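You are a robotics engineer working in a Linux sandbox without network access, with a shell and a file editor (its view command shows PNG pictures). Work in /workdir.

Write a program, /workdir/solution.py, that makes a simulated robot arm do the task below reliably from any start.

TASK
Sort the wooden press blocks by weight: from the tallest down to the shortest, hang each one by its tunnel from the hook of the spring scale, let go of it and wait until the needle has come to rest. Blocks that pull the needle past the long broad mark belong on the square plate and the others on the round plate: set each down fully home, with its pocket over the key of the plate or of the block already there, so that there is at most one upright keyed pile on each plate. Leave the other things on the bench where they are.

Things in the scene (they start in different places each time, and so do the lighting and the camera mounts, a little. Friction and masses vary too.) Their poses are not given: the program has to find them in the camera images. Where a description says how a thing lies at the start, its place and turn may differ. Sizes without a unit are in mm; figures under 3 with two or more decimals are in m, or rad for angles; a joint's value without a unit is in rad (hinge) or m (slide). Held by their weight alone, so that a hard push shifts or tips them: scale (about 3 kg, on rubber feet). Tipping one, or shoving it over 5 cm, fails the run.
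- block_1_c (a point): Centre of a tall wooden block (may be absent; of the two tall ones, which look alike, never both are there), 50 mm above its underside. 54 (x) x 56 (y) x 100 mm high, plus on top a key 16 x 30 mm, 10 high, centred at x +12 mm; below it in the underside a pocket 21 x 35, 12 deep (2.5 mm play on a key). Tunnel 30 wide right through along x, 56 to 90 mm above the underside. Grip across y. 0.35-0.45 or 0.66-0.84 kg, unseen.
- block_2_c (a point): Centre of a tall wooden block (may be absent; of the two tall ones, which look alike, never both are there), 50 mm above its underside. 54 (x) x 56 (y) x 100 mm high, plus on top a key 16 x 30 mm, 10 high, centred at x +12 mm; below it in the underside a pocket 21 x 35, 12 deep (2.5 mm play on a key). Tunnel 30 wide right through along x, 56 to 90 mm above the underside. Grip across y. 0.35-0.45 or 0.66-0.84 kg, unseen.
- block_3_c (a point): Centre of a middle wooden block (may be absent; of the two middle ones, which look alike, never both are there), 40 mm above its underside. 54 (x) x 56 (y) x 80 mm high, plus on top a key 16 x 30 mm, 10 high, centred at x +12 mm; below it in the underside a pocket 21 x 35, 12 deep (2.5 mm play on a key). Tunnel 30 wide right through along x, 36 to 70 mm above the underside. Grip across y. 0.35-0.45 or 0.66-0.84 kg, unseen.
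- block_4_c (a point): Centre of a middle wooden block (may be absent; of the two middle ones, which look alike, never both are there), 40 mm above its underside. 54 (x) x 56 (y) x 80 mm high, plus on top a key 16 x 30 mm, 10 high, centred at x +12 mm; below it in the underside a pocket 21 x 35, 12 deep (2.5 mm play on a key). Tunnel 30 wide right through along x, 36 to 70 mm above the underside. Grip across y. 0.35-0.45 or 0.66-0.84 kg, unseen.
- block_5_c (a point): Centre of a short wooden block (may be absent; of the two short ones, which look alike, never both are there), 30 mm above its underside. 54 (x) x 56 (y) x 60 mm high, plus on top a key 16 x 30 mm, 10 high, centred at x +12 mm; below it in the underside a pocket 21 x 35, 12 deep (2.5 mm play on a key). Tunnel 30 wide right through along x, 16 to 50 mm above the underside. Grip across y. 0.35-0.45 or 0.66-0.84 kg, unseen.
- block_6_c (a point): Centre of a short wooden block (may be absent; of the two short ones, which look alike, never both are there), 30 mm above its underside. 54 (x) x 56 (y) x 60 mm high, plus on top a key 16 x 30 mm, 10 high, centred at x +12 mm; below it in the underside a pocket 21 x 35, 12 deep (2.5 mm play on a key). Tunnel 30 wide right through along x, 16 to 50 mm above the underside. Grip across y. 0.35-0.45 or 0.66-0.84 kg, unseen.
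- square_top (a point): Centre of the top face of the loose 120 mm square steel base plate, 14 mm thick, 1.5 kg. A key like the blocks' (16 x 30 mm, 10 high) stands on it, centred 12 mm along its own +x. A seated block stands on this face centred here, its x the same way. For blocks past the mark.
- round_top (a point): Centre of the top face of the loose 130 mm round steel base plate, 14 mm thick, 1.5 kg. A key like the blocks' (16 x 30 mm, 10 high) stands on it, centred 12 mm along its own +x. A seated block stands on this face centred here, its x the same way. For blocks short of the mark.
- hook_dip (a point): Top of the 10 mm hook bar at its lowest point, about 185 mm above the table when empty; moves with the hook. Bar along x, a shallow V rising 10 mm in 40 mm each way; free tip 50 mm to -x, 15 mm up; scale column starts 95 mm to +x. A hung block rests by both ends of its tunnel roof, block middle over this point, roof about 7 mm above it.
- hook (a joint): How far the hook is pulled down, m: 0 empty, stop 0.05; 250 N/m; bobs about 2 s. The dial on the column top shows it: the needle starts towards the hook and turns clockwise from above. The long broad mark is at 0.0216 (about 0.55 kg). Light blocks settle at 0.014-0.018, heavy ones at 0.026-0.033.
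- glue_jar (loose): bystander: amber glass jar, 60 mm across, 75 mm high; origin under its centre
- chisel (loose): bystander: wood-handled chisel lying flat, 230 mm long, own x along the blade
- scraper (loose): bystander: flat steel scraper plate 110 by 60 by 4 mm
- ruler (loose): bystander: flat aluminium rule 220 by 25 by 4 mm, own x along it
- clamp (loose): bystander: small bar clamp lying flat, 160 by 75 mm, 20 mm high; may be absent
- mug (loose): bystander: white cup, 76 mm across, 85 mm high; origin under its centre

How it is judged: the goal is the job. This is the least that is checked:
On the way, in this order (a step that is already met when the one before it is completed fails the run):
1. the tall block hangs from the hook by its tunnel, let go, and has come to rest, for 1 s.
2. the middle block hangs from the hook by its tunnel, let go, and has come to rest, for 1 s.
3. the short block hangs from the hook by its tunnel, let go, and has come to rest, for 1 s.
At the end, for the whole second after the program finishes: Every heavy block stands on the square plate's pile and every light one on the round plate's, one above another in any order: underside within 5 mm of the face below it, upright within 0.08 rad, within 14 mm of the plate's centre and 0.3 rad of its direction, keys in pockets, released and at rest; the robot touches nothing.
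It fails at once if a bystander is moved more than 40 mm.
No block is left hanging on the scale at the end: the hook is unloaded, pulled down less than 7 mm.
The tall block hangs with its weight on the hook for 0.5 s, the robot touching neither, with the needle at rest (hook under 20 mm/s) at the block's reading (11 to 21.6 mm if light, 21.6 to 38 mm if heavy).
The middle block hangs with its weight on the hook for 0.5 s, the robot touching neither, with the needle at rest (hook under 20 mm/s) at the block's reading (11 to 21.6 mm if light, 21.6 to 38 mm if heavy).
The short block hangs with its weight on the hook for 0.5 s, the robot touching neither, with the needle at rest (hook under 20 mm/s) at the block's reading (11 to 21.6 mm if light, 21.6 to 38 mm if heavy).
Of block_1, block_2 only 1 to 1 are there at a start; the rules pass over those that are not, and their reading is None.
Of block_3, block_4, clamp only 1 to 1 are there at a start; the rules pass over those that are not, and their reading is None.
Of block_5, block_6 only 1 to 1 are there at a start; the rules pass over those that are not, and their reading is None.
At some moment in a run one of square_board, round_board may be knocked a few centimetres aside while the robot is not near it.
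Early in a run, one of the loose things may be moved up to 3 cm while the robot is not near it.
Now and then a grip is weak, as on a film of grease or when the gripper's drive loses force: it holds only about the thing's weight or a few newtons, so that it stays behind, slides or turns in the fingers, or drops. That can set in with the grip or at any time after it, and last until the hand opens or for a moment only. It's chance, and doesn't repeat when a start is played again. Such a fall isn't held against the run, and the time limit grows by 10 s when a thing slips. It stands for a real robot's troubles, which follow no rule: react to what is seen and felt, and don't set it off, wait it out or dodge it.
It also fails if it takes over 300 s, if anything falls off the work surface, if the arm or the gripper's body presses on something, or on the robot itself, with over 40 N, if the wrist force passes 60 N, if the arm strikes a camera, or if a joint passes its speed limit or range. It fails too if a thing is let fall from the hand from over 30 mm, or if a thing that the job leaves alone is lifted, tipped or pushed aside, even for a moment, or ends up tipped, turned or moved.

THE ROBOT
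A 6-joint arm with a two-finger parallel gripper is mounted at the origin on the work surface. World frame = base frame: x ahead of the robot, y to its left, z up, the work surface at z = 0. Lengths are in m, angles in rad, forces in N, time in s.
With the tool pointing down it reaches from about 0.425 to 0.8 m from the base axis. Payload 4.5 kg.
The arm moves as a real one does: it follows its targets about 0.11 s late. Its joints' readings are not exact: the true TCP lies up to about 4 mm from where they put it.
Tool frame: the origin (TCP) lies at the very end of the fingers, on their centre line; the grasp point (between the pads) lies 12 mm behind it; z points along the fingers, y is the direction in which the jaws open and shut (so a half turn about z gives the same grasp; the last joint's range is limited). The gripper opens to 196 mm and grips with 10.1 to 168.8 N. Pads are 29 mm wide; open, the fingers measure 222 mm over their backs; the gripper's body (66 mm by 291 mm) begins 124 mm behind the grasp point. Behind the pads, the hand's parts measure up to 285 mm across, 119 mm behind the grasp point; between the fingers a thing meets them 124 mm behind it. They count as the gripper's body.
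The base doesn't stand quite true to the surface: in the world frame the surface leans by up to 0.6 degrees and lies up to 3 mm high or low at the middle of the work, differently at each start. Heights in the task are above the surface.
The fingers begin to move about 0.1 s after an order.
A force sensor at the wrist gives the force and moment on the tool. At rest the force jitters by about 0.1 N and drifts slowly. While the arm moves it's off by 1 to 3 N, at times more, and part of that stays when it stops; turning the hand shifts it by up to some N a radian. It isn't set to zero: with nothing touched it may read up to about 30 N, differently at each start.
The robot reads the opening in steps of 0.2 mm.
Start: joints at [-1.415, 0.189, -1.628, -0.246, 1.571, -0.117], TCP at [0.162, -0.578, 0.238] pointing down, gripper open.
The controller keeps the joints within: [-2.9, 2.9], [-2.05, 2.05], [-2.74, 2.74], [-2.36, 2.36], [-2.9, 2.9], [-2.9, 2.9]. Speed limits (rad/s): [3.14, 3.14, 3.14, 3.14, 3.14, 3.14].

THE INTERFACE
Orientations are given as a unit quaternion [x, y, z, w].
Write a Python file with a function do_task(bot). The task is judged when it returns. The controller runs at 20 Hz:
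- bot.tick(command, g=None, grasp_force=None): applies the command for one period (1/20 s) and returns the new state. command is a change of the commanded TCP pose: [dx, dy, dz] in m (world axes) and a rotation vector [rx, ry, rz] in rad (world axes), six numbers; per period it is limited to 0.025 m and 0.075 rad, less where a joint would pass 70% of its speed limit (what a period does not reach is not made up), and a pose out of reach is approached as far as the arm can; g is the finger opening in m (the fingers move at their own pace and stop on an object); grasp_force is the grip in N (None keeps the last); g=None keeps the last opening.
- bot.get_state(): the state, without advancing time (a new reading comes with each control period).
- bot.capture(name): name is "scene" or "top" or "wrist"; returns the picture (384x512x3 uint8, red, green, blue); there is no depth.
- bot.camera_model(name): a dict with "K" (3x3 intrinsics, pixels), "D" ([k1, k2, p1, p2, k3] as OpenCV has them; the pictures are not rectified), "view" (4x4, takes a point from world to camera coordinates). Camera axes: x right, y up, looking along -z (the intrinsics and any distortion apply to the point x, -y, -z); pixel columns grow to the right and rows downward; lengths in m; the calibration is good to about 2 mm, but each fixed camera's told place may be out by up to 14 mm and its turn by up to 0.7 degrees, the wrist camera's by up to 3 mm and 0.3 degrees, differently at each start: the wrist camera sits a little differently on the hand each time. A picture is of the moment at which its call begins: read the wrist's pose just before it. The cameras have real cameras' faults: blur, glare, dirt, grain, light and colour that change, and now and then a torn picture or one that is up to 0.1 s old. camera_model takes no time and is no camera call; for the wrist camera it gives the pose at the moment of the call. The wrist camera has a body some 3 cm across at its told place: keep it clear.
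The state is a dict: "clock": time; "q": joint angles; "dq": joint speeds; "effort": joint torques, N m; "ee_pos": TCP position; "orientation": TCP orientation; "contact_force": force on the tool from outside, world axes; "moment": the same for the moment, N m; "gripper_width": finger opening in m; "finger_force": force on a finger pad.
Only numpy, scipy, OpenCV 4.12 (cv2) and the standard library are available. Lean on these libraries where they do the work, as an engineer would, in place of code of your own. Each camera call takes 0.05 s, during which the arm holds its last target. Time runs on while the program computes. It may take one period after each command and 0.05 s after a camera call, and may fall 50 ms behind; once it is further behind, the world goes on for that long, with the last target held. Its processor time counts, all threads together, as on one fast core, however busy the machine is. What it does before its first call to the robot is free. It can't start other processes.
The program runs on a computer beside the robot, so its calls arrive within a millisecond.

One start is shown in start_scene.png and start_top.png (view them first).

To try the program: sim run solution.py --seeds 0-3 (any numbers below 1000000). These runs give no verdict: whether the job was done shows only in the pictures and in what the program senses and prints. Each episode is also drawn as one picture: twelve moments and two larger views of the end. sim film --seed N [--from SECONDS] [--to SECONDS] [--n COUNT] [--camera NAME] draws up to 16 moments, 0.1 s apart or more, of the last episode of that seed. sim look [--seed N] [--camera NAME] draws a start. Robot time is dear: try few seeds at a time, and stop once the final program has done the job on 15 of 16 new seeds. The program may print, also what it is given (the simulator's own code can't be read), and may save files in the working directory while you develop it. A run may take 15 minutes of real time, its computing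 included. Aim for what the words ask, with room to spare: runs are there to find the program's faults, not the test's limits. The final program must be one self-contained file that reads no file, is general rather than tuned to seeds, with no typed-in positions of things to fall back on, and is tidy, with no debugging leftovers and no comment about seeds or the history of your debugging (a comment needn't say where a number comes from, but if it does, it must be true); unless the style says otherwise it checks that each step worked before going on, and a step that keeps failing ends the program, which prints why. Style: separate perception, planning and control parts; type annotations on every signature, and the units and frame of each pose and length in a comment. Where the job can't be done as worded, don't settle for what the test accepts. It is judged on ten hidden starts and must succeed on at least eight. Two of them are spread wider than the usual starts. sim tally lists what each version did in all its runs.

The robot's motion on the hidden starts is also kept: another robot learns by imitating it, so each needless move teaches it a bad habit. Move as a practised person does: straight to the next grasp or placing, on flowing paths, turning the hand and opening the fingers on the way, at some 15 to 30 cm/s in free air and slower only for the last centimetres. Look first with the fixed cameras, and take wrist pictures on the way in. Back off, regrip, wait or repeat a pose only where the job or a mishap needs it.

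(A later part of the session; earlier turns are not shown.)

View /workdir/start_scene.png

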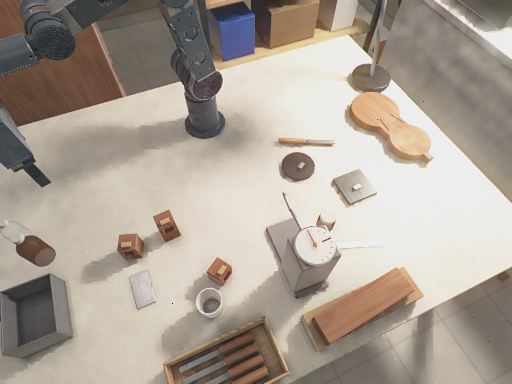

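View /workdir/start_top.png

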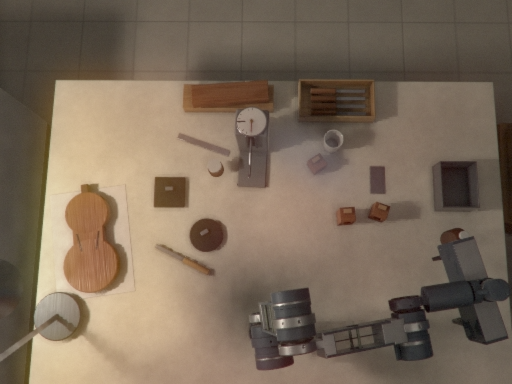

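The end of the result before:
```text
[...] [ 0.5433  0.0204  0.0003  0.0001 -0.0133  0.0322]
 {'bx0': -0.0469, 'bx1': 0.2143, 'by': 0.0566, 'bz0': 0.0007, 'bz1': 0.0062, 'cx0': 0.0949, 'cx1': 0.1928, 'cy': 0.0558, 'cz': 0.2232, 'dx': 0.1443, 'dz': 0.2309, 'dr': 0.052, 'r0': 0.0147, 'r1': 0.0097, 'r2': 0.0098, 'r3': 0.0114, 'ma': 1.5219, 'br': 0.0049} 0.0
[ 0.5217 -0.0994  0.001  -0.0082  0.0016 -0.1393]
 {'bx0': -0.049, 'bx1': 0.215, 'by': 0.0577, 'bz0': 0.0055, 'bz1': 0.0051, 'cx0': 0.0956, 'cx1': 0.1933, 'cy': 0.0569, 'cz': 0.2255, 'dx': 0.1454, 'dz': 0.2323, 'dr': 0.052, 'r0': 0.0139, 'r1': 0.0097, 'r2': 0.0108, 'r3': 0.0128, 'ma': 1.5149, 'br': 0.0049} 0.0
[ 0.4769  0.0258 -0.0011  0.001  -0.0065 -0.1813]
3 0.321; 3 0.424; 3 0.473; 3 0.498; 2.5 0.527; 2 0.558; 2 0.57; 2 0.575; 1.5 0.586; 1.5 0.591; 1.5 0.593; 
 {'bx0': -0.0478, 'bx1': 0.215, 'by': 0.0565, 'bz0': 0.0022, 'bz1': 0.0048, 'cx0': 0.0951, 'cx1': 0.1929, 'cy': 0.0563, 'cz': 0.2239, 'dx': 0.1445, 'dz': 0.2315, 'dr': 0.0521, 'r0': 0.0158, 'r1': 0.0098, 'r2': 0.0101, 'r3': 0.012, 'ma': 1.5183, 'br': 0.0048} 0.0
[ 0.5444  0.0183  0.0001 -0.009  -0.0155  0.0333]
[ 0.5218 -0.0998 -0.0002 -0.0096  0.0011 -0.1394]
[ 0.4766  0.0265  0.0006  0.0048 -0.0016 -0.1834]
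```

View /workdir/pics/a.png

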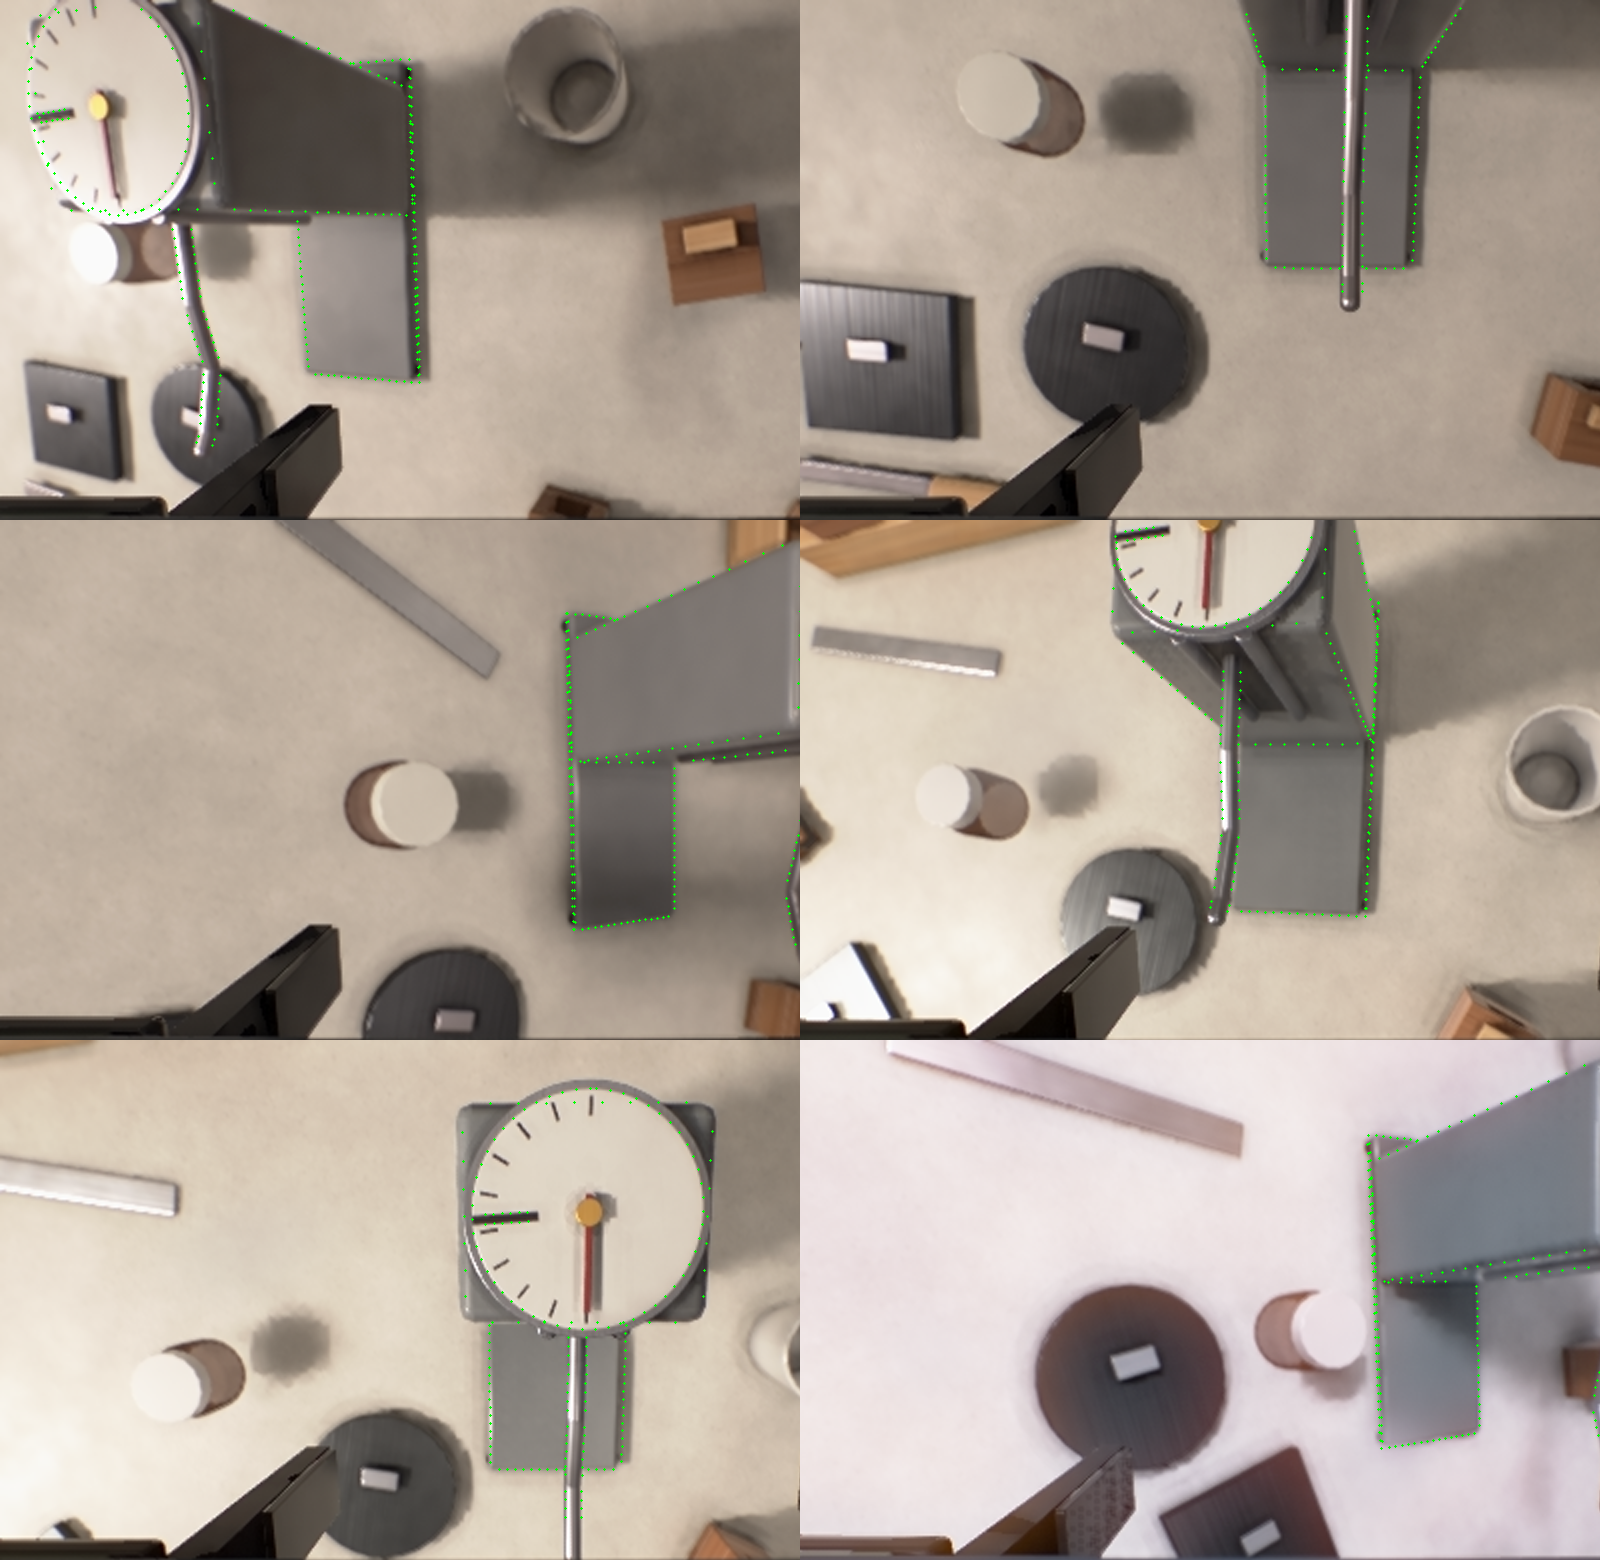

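```bash
cd /workdir; cat > dev/ed.py <<'E'
def sub(p,*pairs):
    p='/workdir/'+p;s=open(p).read()
    for a,b in zip(pairs[::2],pairs[1::2]):
        if isinstance(a,tuple):
            i=s.index(a[0]);j=s.index(a[1],i) if a[1] else len(s);s=s[:i]+b+s[j:]
        else:
            assert s.count(a)==1,(a,s.count(a));s=s.replace(a,b)
    open(p,'w').write(s)
E
PYTHONPATH=dev python3 - <<'E'
from ed import sub
sub('src/a_geometry.py','NEEDLE_RATE = 69.0','NEEDLE_RATE = 70.0','[0.145, 0.0, 0.233]','[0.145, 0.0, 0.2315]',
'((-0.045, -0.055, 0.002), (0.215, 0.055, 0.010))','((-0.047, -0.0555, 0.0), (0.215, 0.0555, 0.008))',
'((0.095, -0.055, 0.010), (0.195, 0.055, 0.225))','((0.095, -0.056, 0.008), (0.193, 0.056, 0.224))','(0.09, 0.010))]','(0.09, 0.012))]',
'''def distance(first''','''def squared(pose: Pose) -> Pose:
    """A pose (world frame) with the axis that is within 0.1 rad of the vertical, if one is, made exactly so."""
    column = np.abs(pose[2, :3]).argmax()
    turn = np.cross(pose[:3, column] * np.sign(pose[2, column]), Z)
    return nudged(pose, turn=turn) if np.linalg.norm(turn) < 0.1 else pose


def distance(first''')
sub('src/b_match.py',('STANDING =','SEEN ='),'''STANDING = np.array([0.05, 0.05, 0.012, 0.008, 0.008, 0.5])  # world axes, for the wrist camera
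FLAT = np.array([0.05, 0.05, 0.001, 0.002, 0.002, 0.5])  # world axes, where the height is taken as known
STEADY = np.array([0.05, 0.05, 0.001, 0.008, 0.008, 0.08])  # world axes, for the scale
ROUND = np.array([0.05, 0.05, 0.002, 0.002, 0.002, 0.001])  # world axes, for a thing whose turn does not show
LOOSE = np.array([0.02, 0.02, 0.02, 0.15, 0.15, 0.2])  # world axes, for a hanging or fallen block
GRIPPED = np.array([0.02, 0.004, 0.02, 0.02, 0.03, 0.02])  # tool axes
''')
sub('src/c_survey.py','FLAT * (1, 1, 1, 1, 1, 0.001)','ROUND','''of the two fixed cameras, trusting the clearer one more."""
    best, other = sorted(matches, key=lambda match: -match.score)''','''of the two cameras that see a thing best, trusting the clearer more."""
    best, other = sorted(matches, key=lambda match: -match.score)[:2]''')
sub('src/d_world.py',
'''        self.shape = shape
        self.sightings''','''        self.shape = shape
        self.height_scores: dict[str, float] = {}  # for a block: how well it has matched under each name
        self.sightings''',
('    def track(self','class Eyes'),'''    def track(self, view: View, velocity: Array, reach: float, screens: Boxes) -> Match | None:
        """Look for the thing within reach (m) of its pose in a wrist view taken at a velocity (m/s, same frame)."""
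        self.confirmed = False
        match = locate(view, self.shape, [self.pose], 0.008, self.freedom, screens)
        if match.score < 0.78 * max((other.match.score for other in self.sightings), default=0.9):
            step = 0.08 * Y if self.freedom is GRIPPED else 0.3 * self.freedom[5] * Z
            guesses = [nudged(self.pose, turn=k * step) for k in (range(-3, 4) if self.freedom is not ROUND else [0])]
            wider = locate(view, self.shape, guesses, reach, self.freedom, screens)
            match = wider if wider.score > match.score + 0.02 else match
        if match.score < (SEEN if self.shape is SCALE else 0.5):
            return None
        noise = np.diag(np.r_[3 * [0.0005], 3 * [0.004]] ** 2)
        noise[:3, :3] += np.outer(velocity, velocity) * EXPOSURE_LAG ** 2
        self.add(Sighting(match._replace(covariance=match.covariance + noise), view.camera[:3, 3],
                          2.0 if np.linalg.norm(velocity) < 0.01 else 1.0))
        return match


''',
'PLANAR =','EXPOSURE_LAG = 0.007  # s by which a wrist picture usually trails the pose read before it\nPLANAR =',
'list(self.scale_as_told.values())).pose)','list(self.scale_as_told.values())).pose, STEADY)',
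'''        self.height_scores = [scores[pick] for pick in picks.values()]
''','''        for name, pick in picks.items():
            self.blocks[name].height_scores = scores[pick]
''','Thing(MUG, mug.pose)','Thing(MUG, mug.pose, ROUND)',
('    def restack','    def bare_spots'),'''    def waiting(self) -> dict[str, Thing]:
        """The blocks that are on no pile yet, the tallest first."""
        return {name: block for name, block in self.blocks.items()
                if not any(block in pile for pile in self.piles.values())}

    def exposed(self) -> list[Thing]:
        """The things that have nothing standing on them."""
        return [self.scale, *(pile[-1] for pile in self.piles.values()), *self.waiting().values(), *self.bystanders]

    def restack(self, seen: Thing) -> None:
        """If a thing that was just seen is part of a pile, move the rest of the pile in line with it."""
        for pile in (pile for pile in self.piles.values() if seen in pile):
            levels = np.cumsum([0.0] + [thing.shape.height for thing in pile])
            for thing, level in zip(pile, levels - levels[pile.index(seen)]):
                if thing is not seen:
                    thing.reset(nudged(squared(seen.pose), level * Z))

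    def recheck(self, thing: Thing, view: View) -> None:
        """Follow a thing if a fixed camera's view (world frame) shows it moved."""
        match = locate(view, thing.shape, turned(thing.pose, (-0.3, -0.15, 0, 0.15, 0.3)), 0.05, FLAT,
                       self.solids(thing))
        if match.score > CLEARLY_SEEN and distance(match.pose, thing.pose) > 0.012:
            thing.reset(match.pose, thing.freedom)
            self.restack(thing)

    def judge_height(self, block: Thing, view: View, screens: Boxes) -> None:
        """Add to a block's height scores what a wrist view (world frame) says, given that it stands on the bench."""
        foot = nudged(squared(block.pose), -block.pose[2, 3] * Z)
        scores = {name: locate(view, shape, [foot], 0.02, FLAT * (1, 1, 3, 1, 1, 1), screens).score
                  for name, shape in BLOCKS.items()}
        if max(scores.values()) > CLEARLY_SEEN:
            for name, score in scores.items():
                block.height_scores[name] += 0.5 * (score - np.mean(list(scores.values())))

    def rename_blocks(self) -> bool:
        """Share out the waiting blocks' names by their height scores; whether that changed any."""
        waiting = self.waiting()
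        order = max(itertools.permutations(waiting.values()),
                    key=lambda blocks: sum(block.height_scores[name] for name, block in zip(waiting, blocks)))
        for name, block in zip(waiting, order):
            if block is not waiting[name]:
                self.blocks[name], block.shape = block, BLOCKS[name]
                block.reset(nudged(block.pose, -block.pose[2, 3] * Z))
        return list(order) != list(waiting.values())

    def ground(self, point: Array, without: Thing) -> Array:
        """The place (m, world frame) on the bench, or on a thing, straight below a point."""
        surfaces = [(self.scale.pose @ make_pose((0.085, 0, 0.01)), (0.13, 0.055))]
        for pile in self.piles.values():
            surfaces += [(thing.pose @ make_pose(thing.shape.height * Z), BLOCK_HALF if level else (0.06, 0.06))
                         for level, thing in enumerate(pile) if thing is not without]
        heights = [top[2, 3] for top, half in surfaces
                   if (np.abs(transform(np.linalg.inv(top), point)[:2]) < half).all() and top[2, 3] < point[2]]
        return np.r_[point[:2], max(heights, default=self.scale.pose[2, 3])]

''',
'resting_poses(block.shape, spot[:3, 3], full_turn(20))):','resting_poses(block.shape, ground, full_turn(20))):',
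'''            for view, guesses in itertools''','''            ground = self.ground(spot[:3, 3] + 0.03 * Z, block)
            for view, guesses in itertools''')
sub('src/e_plan.py',('def clearance','def bench_route'),'''def sampled(path: Sequence[Pose]) -> Array:
    """Poses (n x 4 x 4, the path's frame) about every 20 mm along a path of straight pieces."""
    poses = [path[0][None]]
    for start, end in itertools.pairwise(path):
        step = difference(end, start)
        count = int((np.linalg.norm(step[:3]) + 0.15 * np.linalg.norm(step[3:])) / 0.02) + 1
        shares = np.arange(1, count + 1)[:, None] / count
        poses.append(np.tile(start, (count, 1, 1)))
        poses[-1][:, :3, 3] += shares * step[:3]
        poses[-1][:, :3, :3] = Rotation.from_rotvec(shares * step[3:]).as_matrix() @ start[:3, :3]
    return np.concatenate(poses)


def clearances(hands: Array, parts: Boxes, obstacles: Boxes) -> Array:
    """The gap (m) between parts (tool frame) and obstacles at each TCP pose (world frame); -1 if out of reach."""
    if not within_reach(hands).all():
        return np.full(len(hands), -1.0)
    moving = Boxes((hands[:, None] @ parts.poses).reshape(-1, 4, 4), np.tile(parts.halves, (len(hands), 1)))
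    return gaps(moving, obstacles).reshape(len(hands), -1).min(1)


''',
('def hook_route','def pile_route'),'''def hook_route(scale: Pose, shape: Shape, hand: Pose, pull: float) -> Route:
    """Thread a block over the hook of a scale (world frame) and lower it until the hook is down by a pull (m).

    The hand is the TCP in the block's frame. Once the tip is inside, the roof stays close to the bar: if it touches,
    the spring gives way, whereas the tunnel's floor would lift the scale.
    """
    dip = squared(scale @ make_pose(HOOK_HEIGHT * Z))
    steps = [(-0.12, 0.027, FAST), (-0.095, 0.025, SLOW), (-0.068, 0.023, SLOW), (-0.035, 0.017, SLOW),
             (0.0, 0.012, SLOW), (0.0, ROOF_OVER_DIP - pull, 0.06)]  # block middle and roof from the dip, speed
    return [Waypoint(dip @ make_pose((x, 0, roof + ROOF_DEPTH - shape.height), np.pi * (hand[0, 0] < 0) * Z), speed)
            for x, roof, speed in steps]


''','seat = levelled(','seat = squared(',
'block: Pose, across_x: bool)','block: Pose)','[(Y, BLOCK_HALF[1], 0.0)] + [(X, BLOCK_HALF[0], 0.5)] * across_x','[(Y, BLOCK_HALF[1], 0.0), (X, BLOCK_HALF[0], 0.5)]',
'''            hand = make_pose(point + GRASP_SETBACK * fingers + 0.012 * Y * (jaw is X))  # beside the tunnel's mouth
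''','''            hand = make_pose(point + GRASP_SETBACK * fingers + beside_tunnel * (jaw is X))
''','''    grips = []
''','''    beside_tunnel = (-0.01 if down[1] > 0.5 else 0.01) * Y
    grips = []
''',
('def grip_clearance','    best, best_cost'),'''def grip_clearance(grip: Grip, route: Route, obstacles: Boxes) -> float:
    """Least gap (m) between the open hand and obstacles (world frame) along a block's route; -1 if out of reach."""
    hands = sampled([point.pose @ grip.hand for point in route])
    if hands[-1, 2, 2] > -np.cos(MOST_TILT):
        return -1.0
    return float(clearances(hands, hand_envelope(grip.opening), obstacles).min())


def choose_grip(shape: Shape, source: Route, target: Target, obstacles: Boxes) -> Grip | None:
    """The best grip that serves at both ends of a carry among obstacles (world frame), if there is one."""
''','source[-1].pose, across_x)','source[-1].pose)','tilt > 0.92','tilt > MOST_TILT',
'LEAST_GAP, GOOD_GAP =','MOST_TILT = 0.92  # rad of the fingers from straight down\nLEAST_GAP, GOOD_GAP =',
'''to where it rests
''','''to where it rests
Target = Callable[[Pose], Route]  # the route to a place, given the TCP's pose in the block's frame
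''',
('def parking_poses',None),'''def parking_poses(shape: Shape, block: Pose, spots: Array, obstacles: Boxes) -> Iterator[Pose]:
    """Poses on the roomy spots (m) nearest to a block in which to set it down for a new grip (all world frame).

    They are upright; a block that is upside down may also be laid on its side, as a first step.
    """
    spots = spots[np.linalg.norm(spots, axis=1) > 0.44]
    headings = 0.5 * np.arctan2(spots[:, 1], spots[:, 0])
    room = joined([hand_envelope(0.09), boxes(((-0.05, -0.05, -0.1), (0.05, 0.05, 0.02)))])
    hands = (make_pose(spots[k], headings[k] * Z) @ make_pose(0.025 * Z, np.pi * X)
             for k in np.argsort(np.linalg.norm(spots - block[:3, 3], axis=1)))
    roomy = (hand for hand in hands if clearances(hand[None], room, obstacles)[0] > 0.015)
    for hand in distinct(itertools.islice(roomy, 25), 0.06)[:3]:
        angles = np.arctan2(hand[1, 0], hand[0, 0]) + np.array([0, 0.6, -0.6, 1.3, -1.3, 2.2, -2.2, np.pi])
        ways = resting_poses(shape, hand[:3, 3] - 0.025 * Z, angles)
        yield from itertools.chain(*(ways[1:5] if block[2, 2] < -0.5 else ways[:1]))


def plan_transit(start: Pose, end: Pose, parts: Boxes, obstacles: Boxes) -> list[Pose]:
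    """Via poses for the shortest clear way of parts (tool frame) between two TCP poses (world frame)."""
    ends = np.array([start, end])
    end_gaps = clearances(ends, parts, obstacles) - 0.002
    ways: list[list[Pose]] = [[]]
    for shares in ((0.5,), (0.2,), (0.8,), (0.0,), (1.0,), (0.15, 0.85), (0.0, 1.0)):
        vias = [between(start, end, share) for share in shares]
        ways += [[nudged(via, rise * Z - inward * unit(via[:3, 3] * (1, 1, 0))) for via in vias]
                 for rise in (0.0, 0.04, 0.08, 0.13, 0.18) for inward in (0.0, 0.04, 0.08, 0.14, -0.07)]
    best, least_lack = [], np.inf
    for vias in sorted(ways, key=lambda way: sum(itertools.starmap(distance, itertools.pairwise([start, *way, end])))):
        hands = sampled([start, *vias, end])
        from_ends = np.linalg.norm(hands[:, None, :3, 3] - ends[:, :3, 3], axis=2)
        wanted = np.clip((end_gaps + 0.2 * from_ends).min(1), -0.01, 0.028)
        lack = (wanted - clearances(hands, parts, obstacles)).max()
        if lack <= 0:
            return vias
        if lack < least_lack:
            best, least_lack = vias, lack
    if least_lack > 0.02:
        raise Failure("there is no clear way for the hand")
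    return best


''')
sub('src/f_control.py',('class Slipped','class Arm'),'''class Mishap(Exception):
    """A step went wrong in a way that another try may put right; the message says how."""


class Lost(Mishap):
    """The block is not where it should be."""


class Sliding(Mishap):
    """The block is moving in the fingers."""


class Bumped(Mishap):
    """The wrist felt a force that the motion should not have met."""

    def __init__(self, force: Array) -> None:
        super().__init__(f"the hand met a force of {np.linalg.norm(force):.0f} N")
        self.force = force  # N, world axes


''','''            raise Slipped

    def learn''','''            self.halt()
            raise Lost("the block slipped out of the fingers")

    def learn''','raises Slipped if','raises Lost if','''            raise Slipped
        self.held''','''            raise Lost("the fingers did not close on the block")
        self.held''')
E
cat > src/g_task.py <<'E'
# ======================================================================================================================
# Control: the job
# ======================================================================================================================

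TRIES = 6  # per block
LIGHT_PULL, HEAVY_PULL = 0.016, 0.029  # m of hook travel under a typical light and heavy block
REST_TIME = 1.25  # s for which needle and block must be seen still
SEAT_SEARCH = [(0, 0), (0, 0), (0.003, 0), (-0.003, 0), (0, 0.003), (0, -0.003)]  # m, x and y in the pile's frame


class Job:
    """Weighs and piles the blocks one after another."""

    def __init__(self, bot: Any) -> None:
        self.eyes = Eyes(bot)
        self.bench = Bench(self.eyes)
        self.eyes.calibrate_wrist()
        self.arm = Arm(bot)
        self.block = self.bench.blocks["tall"]  # the one being worked on
        self.untouched = True  # whether it still stands as it was found
        self.hanging = False  # whether it hangs on the hook, let go
        self.pull: float | None = None  # m of hook travel under it, once read
        self.grip = Grip(np.eye(4), 0.0, self.arm.opening)  # the latest grip planned on it
        self.held: Thing | None = None  # the block in the tool frame, while it is in the fingers
        self.first_held: Pose | None = None  # its pose in the tool frame when first seen there
        self.empty_force = np.zeros(3)  # N, world axes: the wrist's reading just before the latest grip

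    # ---------------------------------------------------------------------------------------------------- looking

    def look(self, *things: Thing) -> list[Match | None]:
        """Take a wrist picture; update the held block and some things (world frame) from it."""
        view, hand = self.eyes.wrist()
        screens = hand_boxes(self.arm.state["gripper_width"] + 0.006)
        if self.held:
            self.watch_grip(view, hand, screens)
            screens = joined([screens, self.held.solids()])
        view = view._replace(camera=nudged(hand @ view.camera, -EXPOSURE_LAG * self.arm.velocity))
        matches = []
        for thing in things:
            in_front = joined([screens.placed(hand), self.bench.solids(thing)])
            matches.append(thing.track(view, self.arm.velocity, 0.055, in_front))
            self.bench.restack(thing)
            if matches[-1] and thing is self.block and self.untouched and len(thing.sightings) in (2, 3):
                self.bench.judge_height(thing, view, in_front)
        return matches

    def watch_grip(self, view: View, hand: Pose, fingers: Boxes) -> None:
        """Follow the held block in a view past the fingers (tool frame), taken at a TCP pose (world frame)."""
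        match = self.held.track(view, np.zeros(3), 0.02, fingers)
        self.block.pose = hand @ self.held.pose
        if self.first_held is None and match:
            self.first_held = match.pose
        elif match and match.score > CLEARLY_SEEN:
            slide = difference(match.pose @ self.grip.hand, self.first_held @ self.grip.hand)
            if np.linalg.norm(slide[:3]) > 0.007 or np.linalg.norm(slide[3:]) > 0.2:
                self.held.reset(match.pose, GRIPPED)
                self.first_held = None
                raise Sliding("the block slid in the fingers")

    def look_ahead(self, thing: Thing) -> None:
        """Look at the thing that the hand is making for, and at its least seen neighbour."""
        near = [other for other in self.bench.exposed()
                if other not in (thing, self.block) and distance(other.pose, thing.pose) < 0.25]
        near.sort(key=lambda other: (other.confirmed, len(other.sightings), distance(other.pose, thing.pose)))
        self.look(thing, *near[:0 if thing is self.bench.scale else 1])

    def confirm(self, thing: Thing) -> bool:
        """If the pictures on the way in have not settled a thing's pose, stop and look again; whether it is settled."""
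        for _ in range(4):
            if not thing.confirmed:
                self.arm.settle()
                self.look(thing)
        return thing.confirmed

    # ----------------------------------------------------------------------------------------------------- moving

    def grip_now(self) -> Grip:
        """The grip as seen if the block is held, otherwise as planned."""
        return self.grip._replace(hand=np.linalg.inv(self.held.pose)) if self.held else self.grip

    def hand_path(self, route: Route) -> list[Waypoint]:
        """The TCP's waypoints (world frame) along a route of the block."""
        return [point._replace(pose=point.pose @ self.grip_now().hand) for point in route]

    def fits(self, route: Route) -> bool:
        """Whether the hand, with the present grip, stays clear of everything along a route of the block."""
        return grip_clearance(self.grip_now(), route, self.bench.solids(self.block)) > 0.0005

    def to_hook(self, hand: Pose, pull: float = HEAVY_PULL) -> Route:
        """The route onto the hook, pulled down by pull (m), given the TCP's pose in the block's frame."""
        return hook_route(self.bench.scale.pose, self.block.shape, hand, pull)

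    def pile(self) -> list[Thing]:
        """The pile on which the weighed block belongs, from its plate up."""
        return self.bench.piles["square" if self.pull > MARK_PULL else "round"]

    def to_pile(self, hand: Pose) -> Route:
        """The route onto the weighed block's pile, given the TCP's pose in the block's frame."""
        return pile_route(self.pile()[-1], self.block.shape, hand)

    def to_block(self) -> Route:
        """The route to where the block rests now."""
        if self.hanging:
            facing = np.linalg.inv(self.block.pose) @ self.bench.scale.pose
            return self.to_hook(facing)[:-1] + [Waypoint(self.block.pose, SLOW)]
        return bench_route(squared(self.block.pose))

    def travel(self, gate: Callable[[], Waypoint], thing: Thing | None) -> None:
        """Move through free air to a TCP waypoint (world frame), looking at a thing as it comes near."""
        parts = joined([hand_envelope(self.grip.opening)] + ([self.held.solids()] if self.held else []))
        obstacles = self.bench.solids(self.block if self.held else None)
        vias = plan_transit(self.arm.lead, gate().pose, parts, obstacles)
        tight = clearances(np.array([self.arm.lead, gate().pose]), parts, obstacles) < GOOD_GAP

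        def look_out() -> None:
            if thing and distance(self.arm.pose, gate().pose) < 0.3:
                self.look_ahead(thing)
            elif self.held:
                self.look()

        if tight[0]:
            self.arm.settle(NEAR)
        self.arm.follow(lambda: [Waypoint(via, FAST) for via in vias] + [gate()], look_out, 0.3)
        if tight[1]:
            self.arm.settle(NEAR)

    # ----------------------------------------------------------------------------------- gripping and letting go

    def take(self, target: Target) -> None:
        """Get the block into the hand with a grip that serves at a target, regripping on the bench if need be."""
        for _ in range(TRIES):
            if self.held is None:
                self.pick_up(target)
            if self.held and self.fits(target(self.grip.hand)):
                return
            if self.held:
                self.park()
        raise Failure("no grip on the block leaves the hand room where it has to go")

    def parking_routes(self) -> Iterator[Route]:
        """Routes to places near the block where it could be set down, the best first."""
        spots = self.bench.bare_spots() + self.bench.scale.pose[2, 3] * Z
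        return map(bench_route, parking_poses(self.block.shape, self.block.pose, spots, self.bench.solids(self.block)))

    def plan_grip(self, target: Target) -> Grip:
        """A grip that serves at a target or, failing that, one with which to move the block into the open."""
        source, obstacles = self.to_block(), self.bench.solids(self.block)
        grip = choose_grip(self.block.shape, source, target, obstacles)
        if grip is None:
            grips = (choose_grip(self.block.shape, source, lambda _: route, obstacles) for route in self.parking_routes())
            grip = next(filter(None, grips), None)
        if grip is None:
            raise Failure("the hand has no room to grip the block")
        return grip

    def pick_up(self, target: Target) -> None:
        """Grip the block and lift it into free air, unless a closer look calls for a new plan."""
        self.grip = self.plan_grip(target)
        self.arm.opening = self.grip.opening
        if self.hanging:
            self.reach_round_hanging()
        elif not self.reach_round_standing():
            return
        self.empty_force = self.arm.force(12)
        self.arm.grip(self.grip.width)
        self.held, self.first_held = Thing(self.block.shape, np.linalg.inv(self.grip.hand), GRIPPED), None
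        path = self.hand_path(self.to_block())
        self.untouched = self.hanging = False
        self.look()
        back = [Waypoint(point.pose, 1.25 * after.speed) for point, after in itertools.pairwise(path)][::-1]
        self.arm.follow(lambda: back, self.look, 0.25)

    def reach_round_standing(self) -> bool:
        """Bring the open fingers round the block on the bench; False if a closer look calls for a new plan."""
        def path() -> list[Waypoint]:
            return self.hand_path(self.to_block())

        self.travel(lambda: path()[0], self.block)
        if self.untouched and self.bench.rename_blocks():
            self.block = next(iter(self.bench.waiting().values()))
            return False
        if self.block.sightings and self.fits(self.to_block()):
            self.arm.follow(lambda: [Waypoint(nudged(path()[-1].pose, 0.065 * Z), NEAR)],
                            lambda: self.look_ahead(self.block), 0.15)
        if not self.confirm(self.block):
            raise Lost("the block is not where it was seen")
        if not self.fits(self.to_block()):
            return False
        self.arm.follow(lambda: path()[1:], limit=12.0)
        return True

    def reach_round_hanging(self) -> None:
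        """Bring the open fingers round the hanging block, unless they are there already."""
        path = self.hand_path(self.to_block())
        if distance(self.arm.lead, path[-1].pose) > 0.04:
            if not self.in_line_with_hook():
                self.travel(lambda: path[0], self.block)
            self.arm.follow(lambda: self.hand_path(self.to_block())[-2:-1], lambda: self.look(self.block), limit=12.0)
        self.arm.follow(lambda: self.hand_path(self.to_block())[-1:], limit=12.0)

    def in_line_with_hook(self) -> bool:
        """Whether the TCP is on the straight way onto the hook."""
        x, y, z = transform(np.linalg.inv(self.bench.scale.pose), self.arm.pose[:3, 3])
        return bool(-0.13 < x < 0.04 and abs(y) < 0.012 and 0.1 < z < 0.215)

    def let_go(self) -> None:
        """Release the block where it is."""
        self.block.reset(self.arm.pose @ self.held.pose, LOOSE)
        self.held = None
        self.arm.release(self.grip.opening)

    def rise(self) -> None:
        """Lift the open hand clear of the block that it has let go, looking at the block on the way."""
        height = max(0.07, CRUISE_HEIGHT - self.block.pose[2, 3])
        above = [Waypoint(nudged(self.arm.lead, height * Z), NEAR)]
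        self.arm.follow(lambda: above, lambda: self.look(self.block), 0.25)

    def park(self) -> None:
        """Set the held block down on a bare spot of the bench."""
        route = next(filter(self.fits, self.parking_routes()), None)
        if route is None:
            raise Failure("there is no room to set the block down for a new grip")
        self.travel(lambda: self.hand_path(route)[0], None)
        self.set_down(route[-1].pose)

    def set_down(self, pose: Pose) -> None:
        """Lower the held block to about a pose (world frame) until it is borne, and leave it there."""
        hand = pose @ self.grip_now().hand
        if self.arm.lead[2, 3] > hand[2, 3] + 0.012:
            self.arm.move(nudged(hand, 0.012 * Z), NEAR)
        if not self.arm.touch(Waypoint(nudged(hand, -0.012 * Z), 0.025), 5.0):
            raise Mishap("the block met nothing to stand on")
        self.let_go()
        self.rise()

    # --------------------------------------------------------------------------------------------------- weighing

    def hang(self) -> None:
        """Carry the held block to the scale and thread it over the hook."""
        def path() -> list[Waypoint]:
            return self.hand_path(self.to_hook(self.grip.hand))

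        scale = self.bench.scale
        self.travel(lambda: path()[0], scale)
        self.arm.follow(lambda: path()[1:2], lambda: self.look(scale), 0.15)
        if not self.confirm(scale):
            self.bench.recheck(scale, self.eyes.fixed("scene", 3))
            raise Mishap("the scale is not where it was seen")
        self.arm.follow(lambda: path()[2:-1], lambda: self.look(scale), 0.25, limit=8.0)
        self.lower_onto_hook()

    def lower_onto_hook(self) -> None:
        """Lower the threaded block until the spring bears about the weight felt at the wrist, and let go."""
        weight = (self.empty_force - self.arm.force(12))[2]
        pull = self.pull or float(np.clip(weight / SPRING_RATE, LIGHT_PULL, HEAVY_PULL))
        self.arm.follow(lambda: self.hand_path(self.to_hook(self.grip.hand, pull))[-1:])
        self.arm.settle(0.03)
        self.grip = self.grip._replace(opening=0.09)
        self.let_go()
        self.hanging = True

    def read_scale(self) -> float:
        """Wait until the needle and the hanging block have come to rest; the hook travel (m) that the needle shows."""
        bench, start = self.bench, self.arm.state["clock"]
        bench.align_cameras()
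        unchecked = [thing for thing in bench.exposed() if thing not in (bench.scale, self.block)]
        unloaded = self.to_hook(self.grip.hand, 0.0)[-1].pose
        samples = np.empty((0, 4))  # time (s), hook travel (m), x and y of the block's underside (m, world frame)
        while (waited := self.arm.state["clock"] - start) < 12:
            scene = self.eyes.fixed("scene")
            pull = read_needle(scene, bench.scale.pose)
            if unchecked:
                bench.recheck(unchecked.pop(), scene)
            match, = self.look(self.block)
            self.arm.coast()
            sag = (unloaded - self.block.pose)[2, 3]
            if match and (pull is None or abs(pull - sag) > 0.012) and waited > 3:
                pull = sag  # the dial is hidden; the block's height shows the same travel
            if match and pull is not None:
                samples = np.vstack([samples, [waited, pull, *match.pose[:2, 3]]])
            recent = samples[samples[:, 0] > waited - REST_TIME, 1:]
            if waited >= REST_TIME and len(recent) >= 5:
                middle = np.median(recent, 0)
                strays = (np.abs(recent - middle) > max(0.0006, 0.0002 * waited)).any(1)
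                if strays.sum() <= 1 and not strays[0]:
                    if middle[0] < 0.009:
                        break
                    bench.scale.reset(nudged(bench.scale.pose, (middle[0] - sag) * Z), STEADY)
                    return float(middle[0])
            if waited > 4 and len(recent) == 0:
                break
        raise Lost("the block was not seen hanging at rest")

    # ----------------------------------------------------------------------------------------------------- piling

    def seat(self) -> None:
        """Carry the held block to its pile and lower it until it is felt to be fully home over the key."""
        def path() -> list[Waypoint]:
            return self.hand_path(self.to_pile(self.grip.hand))

        top = self.pile()[-1]
        for pile in self.bench.piles.values():
            pile[-1].reset(pile[-1].pose, STANDING if len(pile) == 1 else FLAT)
        self.travel(lambda: path()[0], top)
        for offset in SEAT_SEARCH:
            if not self.fits(self.to_pile(self.grip.hand)):
                raise Mishap("the grip leaves the hand no room at the pile")
            self.arm.follow(lambda: path()[1:2], lambda: self.look(top), 0.15)
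            if not self.confirm(top):
                self.bench.recheck(top, self.eyes.fixed("scene", 3))
                raise Mishap("the pile is not where it was seen")
            over, home = (nudged(point.pose, top.pose[:3, :2] @ offset) for point in path()[2:])
            self.arm.move(over, SLOW)
            borne = self.arm.touch(Waypoint(nudged(home, -0.009 * Z), 0.022), 5.0)
            if borne and (self.arm.pose - home)[2, 3] < 0.6 * KEY_HEIGHT:
                self.let_go()
                self.rise()
                return
            self.arm.move(over, SLOW)
            top.reset(top.pose)
        raise Mishap("the pocket did not go over the key")

    def is_seated(self) -> bool:
        """Whether the weighed block was last seen standing fully home on its pile."""
        top = self.pile()[-1]
        error = difference(self.block.pose, top.pose @ make_pose(top.shape.height * Z))
        return self.held is None and bool((np.abs(error) < (0.008, 0.008, 0.008, 0.07, 0.07, 0.2)).all())

    # --------------------------------------------------------------------------------------------------- mishaps

    def save_sliding_block(self) -> None:
        """Give a sliding block to the nearest thing that can bear it, so that it can be gripped anew."""
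        self.arm.halt()
        pose = self.arm.pose @ self.held.pose
        if self.in_line_with_hook() and (np.linalg.inv(self.bench.scale.pose) @ pose)[0, 3] > HOOK_TIP - 0.025:
            self.arm.follow(lambda: self.hand_path(self.to_hook(self.grip.hand))[-2:-1])
            self.lower_onto_hook()
        elif pose[2, 3] < 0.9 * CRUISE_HEIGHT:
            self.set_down(nudged(pose, self.bench.ground(pose[:3, 3] + 0.02 * Z, self.block) - pose[:3, 3]))

    def back_off(self, force: Array) -> None:
        """Give way to an unexpected force (N, world axes), and forget what was seen of the surroundings."""
        scale = self.bench.scale
        if self.held and self.in_line_with_hook():
            scale.pose = nudged(scale.pose, 0.004 * unit(force) * Z)
            self.arm.follow(lambda: self.hand_path(self.to_hook(self.grip.hand))[1::-1], limit=40.0)
        else:
            away = [Waypoint(nudged(self.arm.lead, 0.01 * unit(force) + rise * Z), SLOW)
                    for rise in (0.0, 0.06 if force[2] > -3 else 0.0)]
            self.arm.follow(lambda: away, limit=40.0)
        for thing in self.bench.exposed():
            thing.reset(thing.pose, thing.freedom)

    def find_block(self) -> None:
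        """Open the hand and find a block that has got away: on the hook, straight below, or anywhere near."""
        block, bench = self.block, self.bench
        self.held, self.untouched = None, False
        self.arm.release(self.grip.opening)
        pulls = [read_needle(self.eyes.fixed("scene"), bench.scale.pose) or 0.0 for _ in range(5)]
        self.hanging = bool(np.median(pulls) > 0.007)
        if self.hanging:
            block.reset(self.to_hook(self.grip.hand, float(np.median(pulls)))[-1].pose, LOOSE)
            self.confirm(block)
            return
        below = bench.ground(block.pose[:3, 3] + 0.02 * Z, block)
        block.reset(nudged(squared(block.pose), below - block.pose[:3, 3]), LOOSE)
        if self.confirm(block) and block.sightings[0].match.score > CLEARLY_SEEN:
            return
        ahead = unit(below * (1, 1, 0))
        for back, side in ((0.06, 0.0), (0.1, 0.1), (0.1, -0.1)):
            place = max(0.42, np.linalg.norm(below) - back) * ahead + side * np.cross(Z, ahead) + 0.29 * Z
            lookout = make_pose(place, np.arctan2(ahead[1], ahead[0]) * Z) @ make_pose(turn=np.pi * X)
            self.arm.move(nudged(self.arm.lead, max(0.0, 0.15 - self.arm.lead[2, 3]) * Z), NEAR)
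            self.travel(lambda: Waypoint(lookout, FAST), None)
            self.arm.settle()
            view, hand = self.eyes.wrist()
            views = [view._replace(camera=hand @ view.camera), self.eyes.fixed("scene", 3), self.eyes.fixed("top", 3)]
            match = bench.find_fallen(block, views, hand_boxes(self.arm.opening).placed(hand))
            if match:
                block.reset(match.pose, LOOSE)
                return
        raise Failure("a block got away and is not to be seen")

    # ------------------------------------------------------------------------------------------------- the whole

    def weigh_and_pile(self) -> None:
        """Do whatever is still to be done with the block."""
        if self.pull is None:
            if self.hanging:
                self.reach_round_hanging()
            else:
                self.take(self.to_hook)
                self.hang()
            self.pull = self.read_scale()
        if not self.is_seated():
            self.take(self.to_pile)
            self.seat()
        if not self.is_seated():
            raise Lost("the block did not stay seated")

    def sort_block(self) -> None:
        """Weigh and pile the tallest waiting block, putting mishaps right as they come."""
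        name, self.block = next(iter(self.bench.waiting().items()))
        self.untouched, self.pull, mishap = True, None, None
        for _ in range(TRIES):
            try:
                if isinstance(mishap, Lost):
                    self.find_block()
                elif isinstance(mishap, Sliding):
                    self.save_sliding_block()
                elif isinstance(mishap, Bumped):
                    self.back_off(mishap.force)
                self.weigh_and_pile()
            except Mishap as caught:
                mishap = caught
                print(f"{self.arm.state['clock']:.1f} s, {name} block: {mishap}.")
            else:
                self.pile().append(self.block)
                plate = "square" if self.pull > MARK_PULL else "round"
                print(f"The {name} block pulls the hook down {1000 * self.pull:.1f} mm; seated on the {plate} plate.")
                return
        raise Failure(f"{TRIES} tries with the {name} block failed, the last because {mishap}")

    def run(self) -> None:
        """Sort all the blocks."""
        while self.bench.waiting():
            self.sort_block()
        self.arm.settle()


def do_task(bot: Any) -> None:
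    """Sort the blocks; if a step keeps failing, stop and print why."""
    try:
        Job(bot).run()
    except Failure as failure:
        print(f"Stopped: {failure}.")
E
cat >> dev/tail.py <<'E'
def _wrap(cls,name,after):
    f=getattr(cls,name)
    def g(self,*a,**k):
        pre=(self.bench.scale.pose.copy(),self.arm.state['clock']) if cls is Job else None
        o=f(self,*a,**k); after(self,o,pre,*a); return o
    setattr(cls,name,g)
_wrap(Arm,'touch',lambda s,o,pre,goal,push: print('  touch %.1f'%s.state['clock'],o,(difference(s.pose,goal.pose)[:3]-.009*Z)*1e3,'F',s.force(1)-s.forces[0]))
_wrap(Job,'read_scale',lambda s,o,pre: print('  read %.1f+%.1f'%(pre[1],s.arm.state['clock']-pre[1]),'dz %.1f'%((s.bench.scale.pose-pre[0])[2,3]*1e3),'tilt',s.block.pose[:2,2]*1e3))
_wrap(Job,'plan_grip',lambda s,o,pre,t: (abs(o.hand[2,2])<.99 or o.opening<.08 or o.width<.055) and print('  grip %.1f'%pre[1],o.hand[:3,2],o.hand[:3,3]*1e3,o.width,round(o.opening,3)))
_wrap(Job,'park',lambda s,o,pre: print('  parked %.1f'%pre[1],s.block.pose[:3,3]))
_wrap(Job,'seat',lambda s,o,pre: print('  seat err',difference(s.block.pose,s.pile()[-1].pose@make_pose(s.pile()[-1].shape.height*Z))*1e3,len(s.block.sightings)))
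_wrap(Job,'find_block',lambda s,o,pre: print('  found %.1f'%s.arm.state['clock'],s.hanging,s.block.pose[:3,3]*1e3,s.block.pose[2,:3]))
_wrap(Job,'confirm',lambda s,o,pre,t: s.arm.state['clock']>pre[1] and print('  stopped to confirm %.1f'%pre[1],o))
_wrap(Bench,'rename_blocks',lambda s,o,pre: o and print('  RENAMED'))
E
cat > dev/run.sh <<'E'
#!/bin/bash
cd /workdir; cat src/*.py > solution.py
one() { (cat solution.py; echo "SEED=$1"; cat dev/tail.py $EXTRA) > dev/w$1.py; sim run dev/w$1.py --seeds $1 2>&1| grep -v -e '^1 run' -e printed: | sed 's/(forces smoothed.*limit)//' > dev/o$1.txt; rm dev/w$1.py; }
for i in "$@"; do one $i; cat dev/o$i.txt; rm dev/o$i.txt; done
E
time dev/run.sh 3 1 8 19
```

```text
seed 3: ran (52.28 s, 1.32 s of it while the program computed)
  peaks : {'wrist_N': 10.87, 'joint_speed': 0.35}
      read 9.7+1.6 dz -2.4 tilt [-14.71  -7.56]
      touch 17.7 True [0.59 0.51 3.4 ] F [-1.14 -2.23  8.67]
      seat err [ 1.32  1.15  5.17 10.64  5.34  8.56] 3
    The tall block pulls the hook down 32.0 mm; seated on the square plate.
      read 27.7+1.5 dz -0.7 tilt [-15.57 -11.68]
      touch 34.6 True [0.31 0.04 2.6 ] F [-7.8  -1.86 15.91]
      seat err [ 1.81  0.3   4.61  9.24  3.57 13.24] 3
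    The middle block pulls the hook down 16.6 mm; seated on the round plate.
      read 42.8+1.5 dz 0.9 tilt [ -2.19 -16.33]
      touch 49.7 True [ 0.86  0.41 -1.26] F [-0.76 -0.05  7.79]
      seat err [ 1.65  0.66  0.39 -1.82  3.09  3.98] 2
    The short block pulls the hook down 16.9 mm; seated on the round plate.
seed 3 drawn, picture: /workdir/pics/film_33_3.png
seed 1: ran (87.7 s, 1.4 s of it while the program computed)
  peaks : {'wrist_N': 13.42, 'joint_speed': 0.5}
      read 9.0+1.5 dz 0.2 tilt [9.08 8.84]
      touch 15.2 True [ 0.59  0.12 19.57] F [-7.   -1.42 17.27]
      stopped to confirm 15.7 True
      touch 17.1 True [-0.15  0.34 20.57] F [-6.52  0.78 16.98]
      stopped to confirm 17.7 True
      touch 19.1 True [-1.01  0.27 20.07] F [-2.03 -1.05  6.05]
      stopped to confirm 19.6 True
      touch 21.2 True [ 1.3   0.37 17.05] F [-6.84  0.43 17.12]
      stopped to confirm 21.6 True
      touch 23.1 True [-0.31  0.88 19.55] F [-5.63 -1.54 11.03]
      stopped to confirm 23.7 True
      touch 25.2 True [ 0.64  0.26 19.96] F [-4.78  0.26 19.66]
    25.2 s, tall block: the pocket did not go over the key.
      touch 27.5 True [ 0.53  0.32 19.92] F [-5.1  -1.23 17.26]
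      touch 29.4 True [ 1.06  0.34 19.74] F [-3.12 -0.11  9.18]
      stopped to confirm 30.0 True
      touch 31.4 True [ 0.43  0.11 19.87] F [-6.29  1.23 18.09]
      stopped to confirm 31.9 True
      touch 33.3 True [ 0.11  0.24 19.52] F [-6.06 -1.03 15.99]
      stopped to confirm 33.8 True
      touch 35.2 True [-0.62  0.1  19.96] F [-5.43 -0.19  9.46]
      stopped to confirm 35.8 True
      touch 37.2 True [ 0.74  0.29 18.77] F [-6.43  0.01 13.27]
    37.3 s, tall block: the pocket did not go over the key.
      touch 39.6 True [ 0.02  0.21 19.53] F [-6.1  -1.8  16.93]
      touch 41.4 True [ 1.37  0.36 18.02] F [-7.86 -0.67 16.84]
      stopped to confirm 42.1 True
      touch 43.5 True [-0.6   0.23 20.03] F [-5.49  1.89  9.3 ]
      stopped to confirm 44.1 True
      touch 45.6 True [ 1.32  0.29 17.02] F [-5.67 -1.5  16.97]
      stopped to confirm 46.1 True
      touch 47.6 True [-0.01 -0.09 19.39] F [-6.7  -1.61 15.63]
      stopped to confirm 48.1 True
      touch 49.6 True [ 0.11  0.15 19.2 ] F [-7.69  0.35 12.48]
    49.6 s, tall block: the pocket did not go over the key.
      touch 51.9 True [-0.72  0.27 20.54] F [-6.46 -0.97 17.44]
      touch 53.6 True [ 0.69  0.21 18.39] F [-2.62 -1.57  7.98]
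      stopped to confirm 54.2 True
      touch 55.6 True [-0.49  0.15 19.06] F [-5.46 -0.63 12.73]
      stopped to confirm 56.2 True
      touch 57.6 True [ 0.85  0.2  17.5 ] F [-5.35 -0.52 11.39]
      stopped to confirm 58.1 True
      touch 59.6 True [-0.02  0.03 19.1 ] F [-5.27 -0.22 13.13]
      stopped to confirm 60.2 True
      touch 61.6 True [ 0.01  0.12 19.08] F [-4.4  -2.67  8.93]
    61.7 s, tall block: the pocket did not go over the key.
      touch 63.9 True [-0.9   0.23 20.3 ] F [-6.68 -0.03 16.44]
      touch 65.7 True [ 0.83  0.23 17.4 ] F [-3.43 -1.2   7.96]
      stopped to confirm 66.3 True
      touch 67.7 True [ 0.14  0.24 19.76] F [-6.69 -1.3  16.06]
      stopped to confirm 68.3 True
      touch 69.8 True [ 1.17  0.26 16.83] F [-7.09 -0.24 15.68]
      stopped to confirm 70.3 True
      touch 71.9 True [ 0.56  0.15 18.45] F [-5.2   0.88 12.79]
      stopped to confirm 72.4 True
      touch 73.9 True [ 0.69  0.2  18.57] F [-7.25  0.31 12.69]
    74.0 s, tall block: the pocket did not go over the key.
      touch 76.2 True [ 0.12  0.17 19.62] F [-7.87  0.3  17.44]
      stopped to confirm 76.7 True
      touch 78.2 True [-0.08  0.04 18.96] F [-5.08 -0.78  8.35]
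      stopped to confirm 78.7 True
      touch 80.2 True [-0.01  0.12 19.42] F [-7.25  0.68 14.81]
      stopped to confirm 80.7 True
      touch 82.2 True [ 1.01  0.23 17.79] F [-6.34 -1.07 14.45]
      stopped to confirm 82.6 True
      touch 84.2 True [ 0.12  0.05 19.34] F [-5.55  0.17 13.67]
      stopped to confirm 84.7 True
      touch 86.2 True [-0.02  0.1  19.06] F [-5.28 -2.29 11.19]
    86.2 s, tall block: the pocket did not go over the key.
    Stopped: 6 tries with the tall block failed, the last because the pocket did not go over the key.
seed 1 drawn, picture: /workdir/pics/film_34_1.png
seed 8: ran (38.96 s, 1.01 s of it while the program computed)
  peaks : {'wrist_N': 13.33, 'joint_speed': 0.61}
      grip 1.4 [ 0.34  0.   -0.94] [ 4.1   0.   80.72] 0.056 0.084
      read 10.0+1.8 dz -2.1 tilt [-23.03  42.95]
      touch 18.3 True [0.05 0.48 2.84] F [ 0.57 -4.18 11.68]
      seat err [ 1.3   0.97  3.5   1.99 -0.67 17.75] 3
    The tall block pulls the hook down 13.1 mm; seated on the round plate.
      read 29.0+1.6 dz 0.6 tilt [-11.08   7.99]
      touch 36.3 True [1.12 0.16 1.88] F [-2.51 -1.9  17.58]
      seat err [ 2.64  0.73  3.41  3.96  3.57 14.9 ] 3
    The short block pulls the hook down 30.0 mm; seated on the square plate.
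seed 8 drawn, picture: /workdir/pics/film_35_8.png
seed 19: ran (59.86 s, 1.91 s of it while the program computed)
  peaks : {'wrist_N': 14.87, 'joint_speed': 0.39}
      read 10.1+1.8 dz 0.3 tilt [-12.1  -6.8]
      touch 17.1 True [ 0.6  -0.05  2.88] F [-3.67 -0.56 13.41]
      seat err [ 1.67 -0.03  4.15  7.91 -0.77  2.05] 3
    The tall block pulls the hook down 29.4 mm; seated on the square plate.
      read 26.3+1.8 dz -1.0 tilt [-16.86  -8.96]
      touch 33.3 True [ 1.07  0.27 -2.98] F [-3.43  0.03 12.27]
      seat err [ 0.49  0.29 -2.81 -0.28 -9.29  6.92] 2
    The middle block pulls the hook down 30.9 mm; seated on the square plate.
      grip 34.1 [-0.    0.17 -0.98] [ 0.   12.08 26.18] 0.054 0.082
      touch 41.3 True [ 0.62 -0.67  3.31] F [-6.12 -1.04 23.24]
      parked 38.8 [ 0.43 -0.19 -0.  ]
      read 49.8+2.2 dz -0.1 tilt [-12.73  -9.99]
      touch 57.3 True [0.59 0.23 0.01] F [-1.79 -0.65  8.04]
      seat err [ 0.81  0.81  0.58  5.47 10.45  1.51] 2
    The short block pulls the hook down 32.6 mm; seated on the square plate.
seed 19 drawn, picture: /workdir/pics/film_36_19.png

real	6m25.693s
user	0m0.167s
sys	0m0.062s
```

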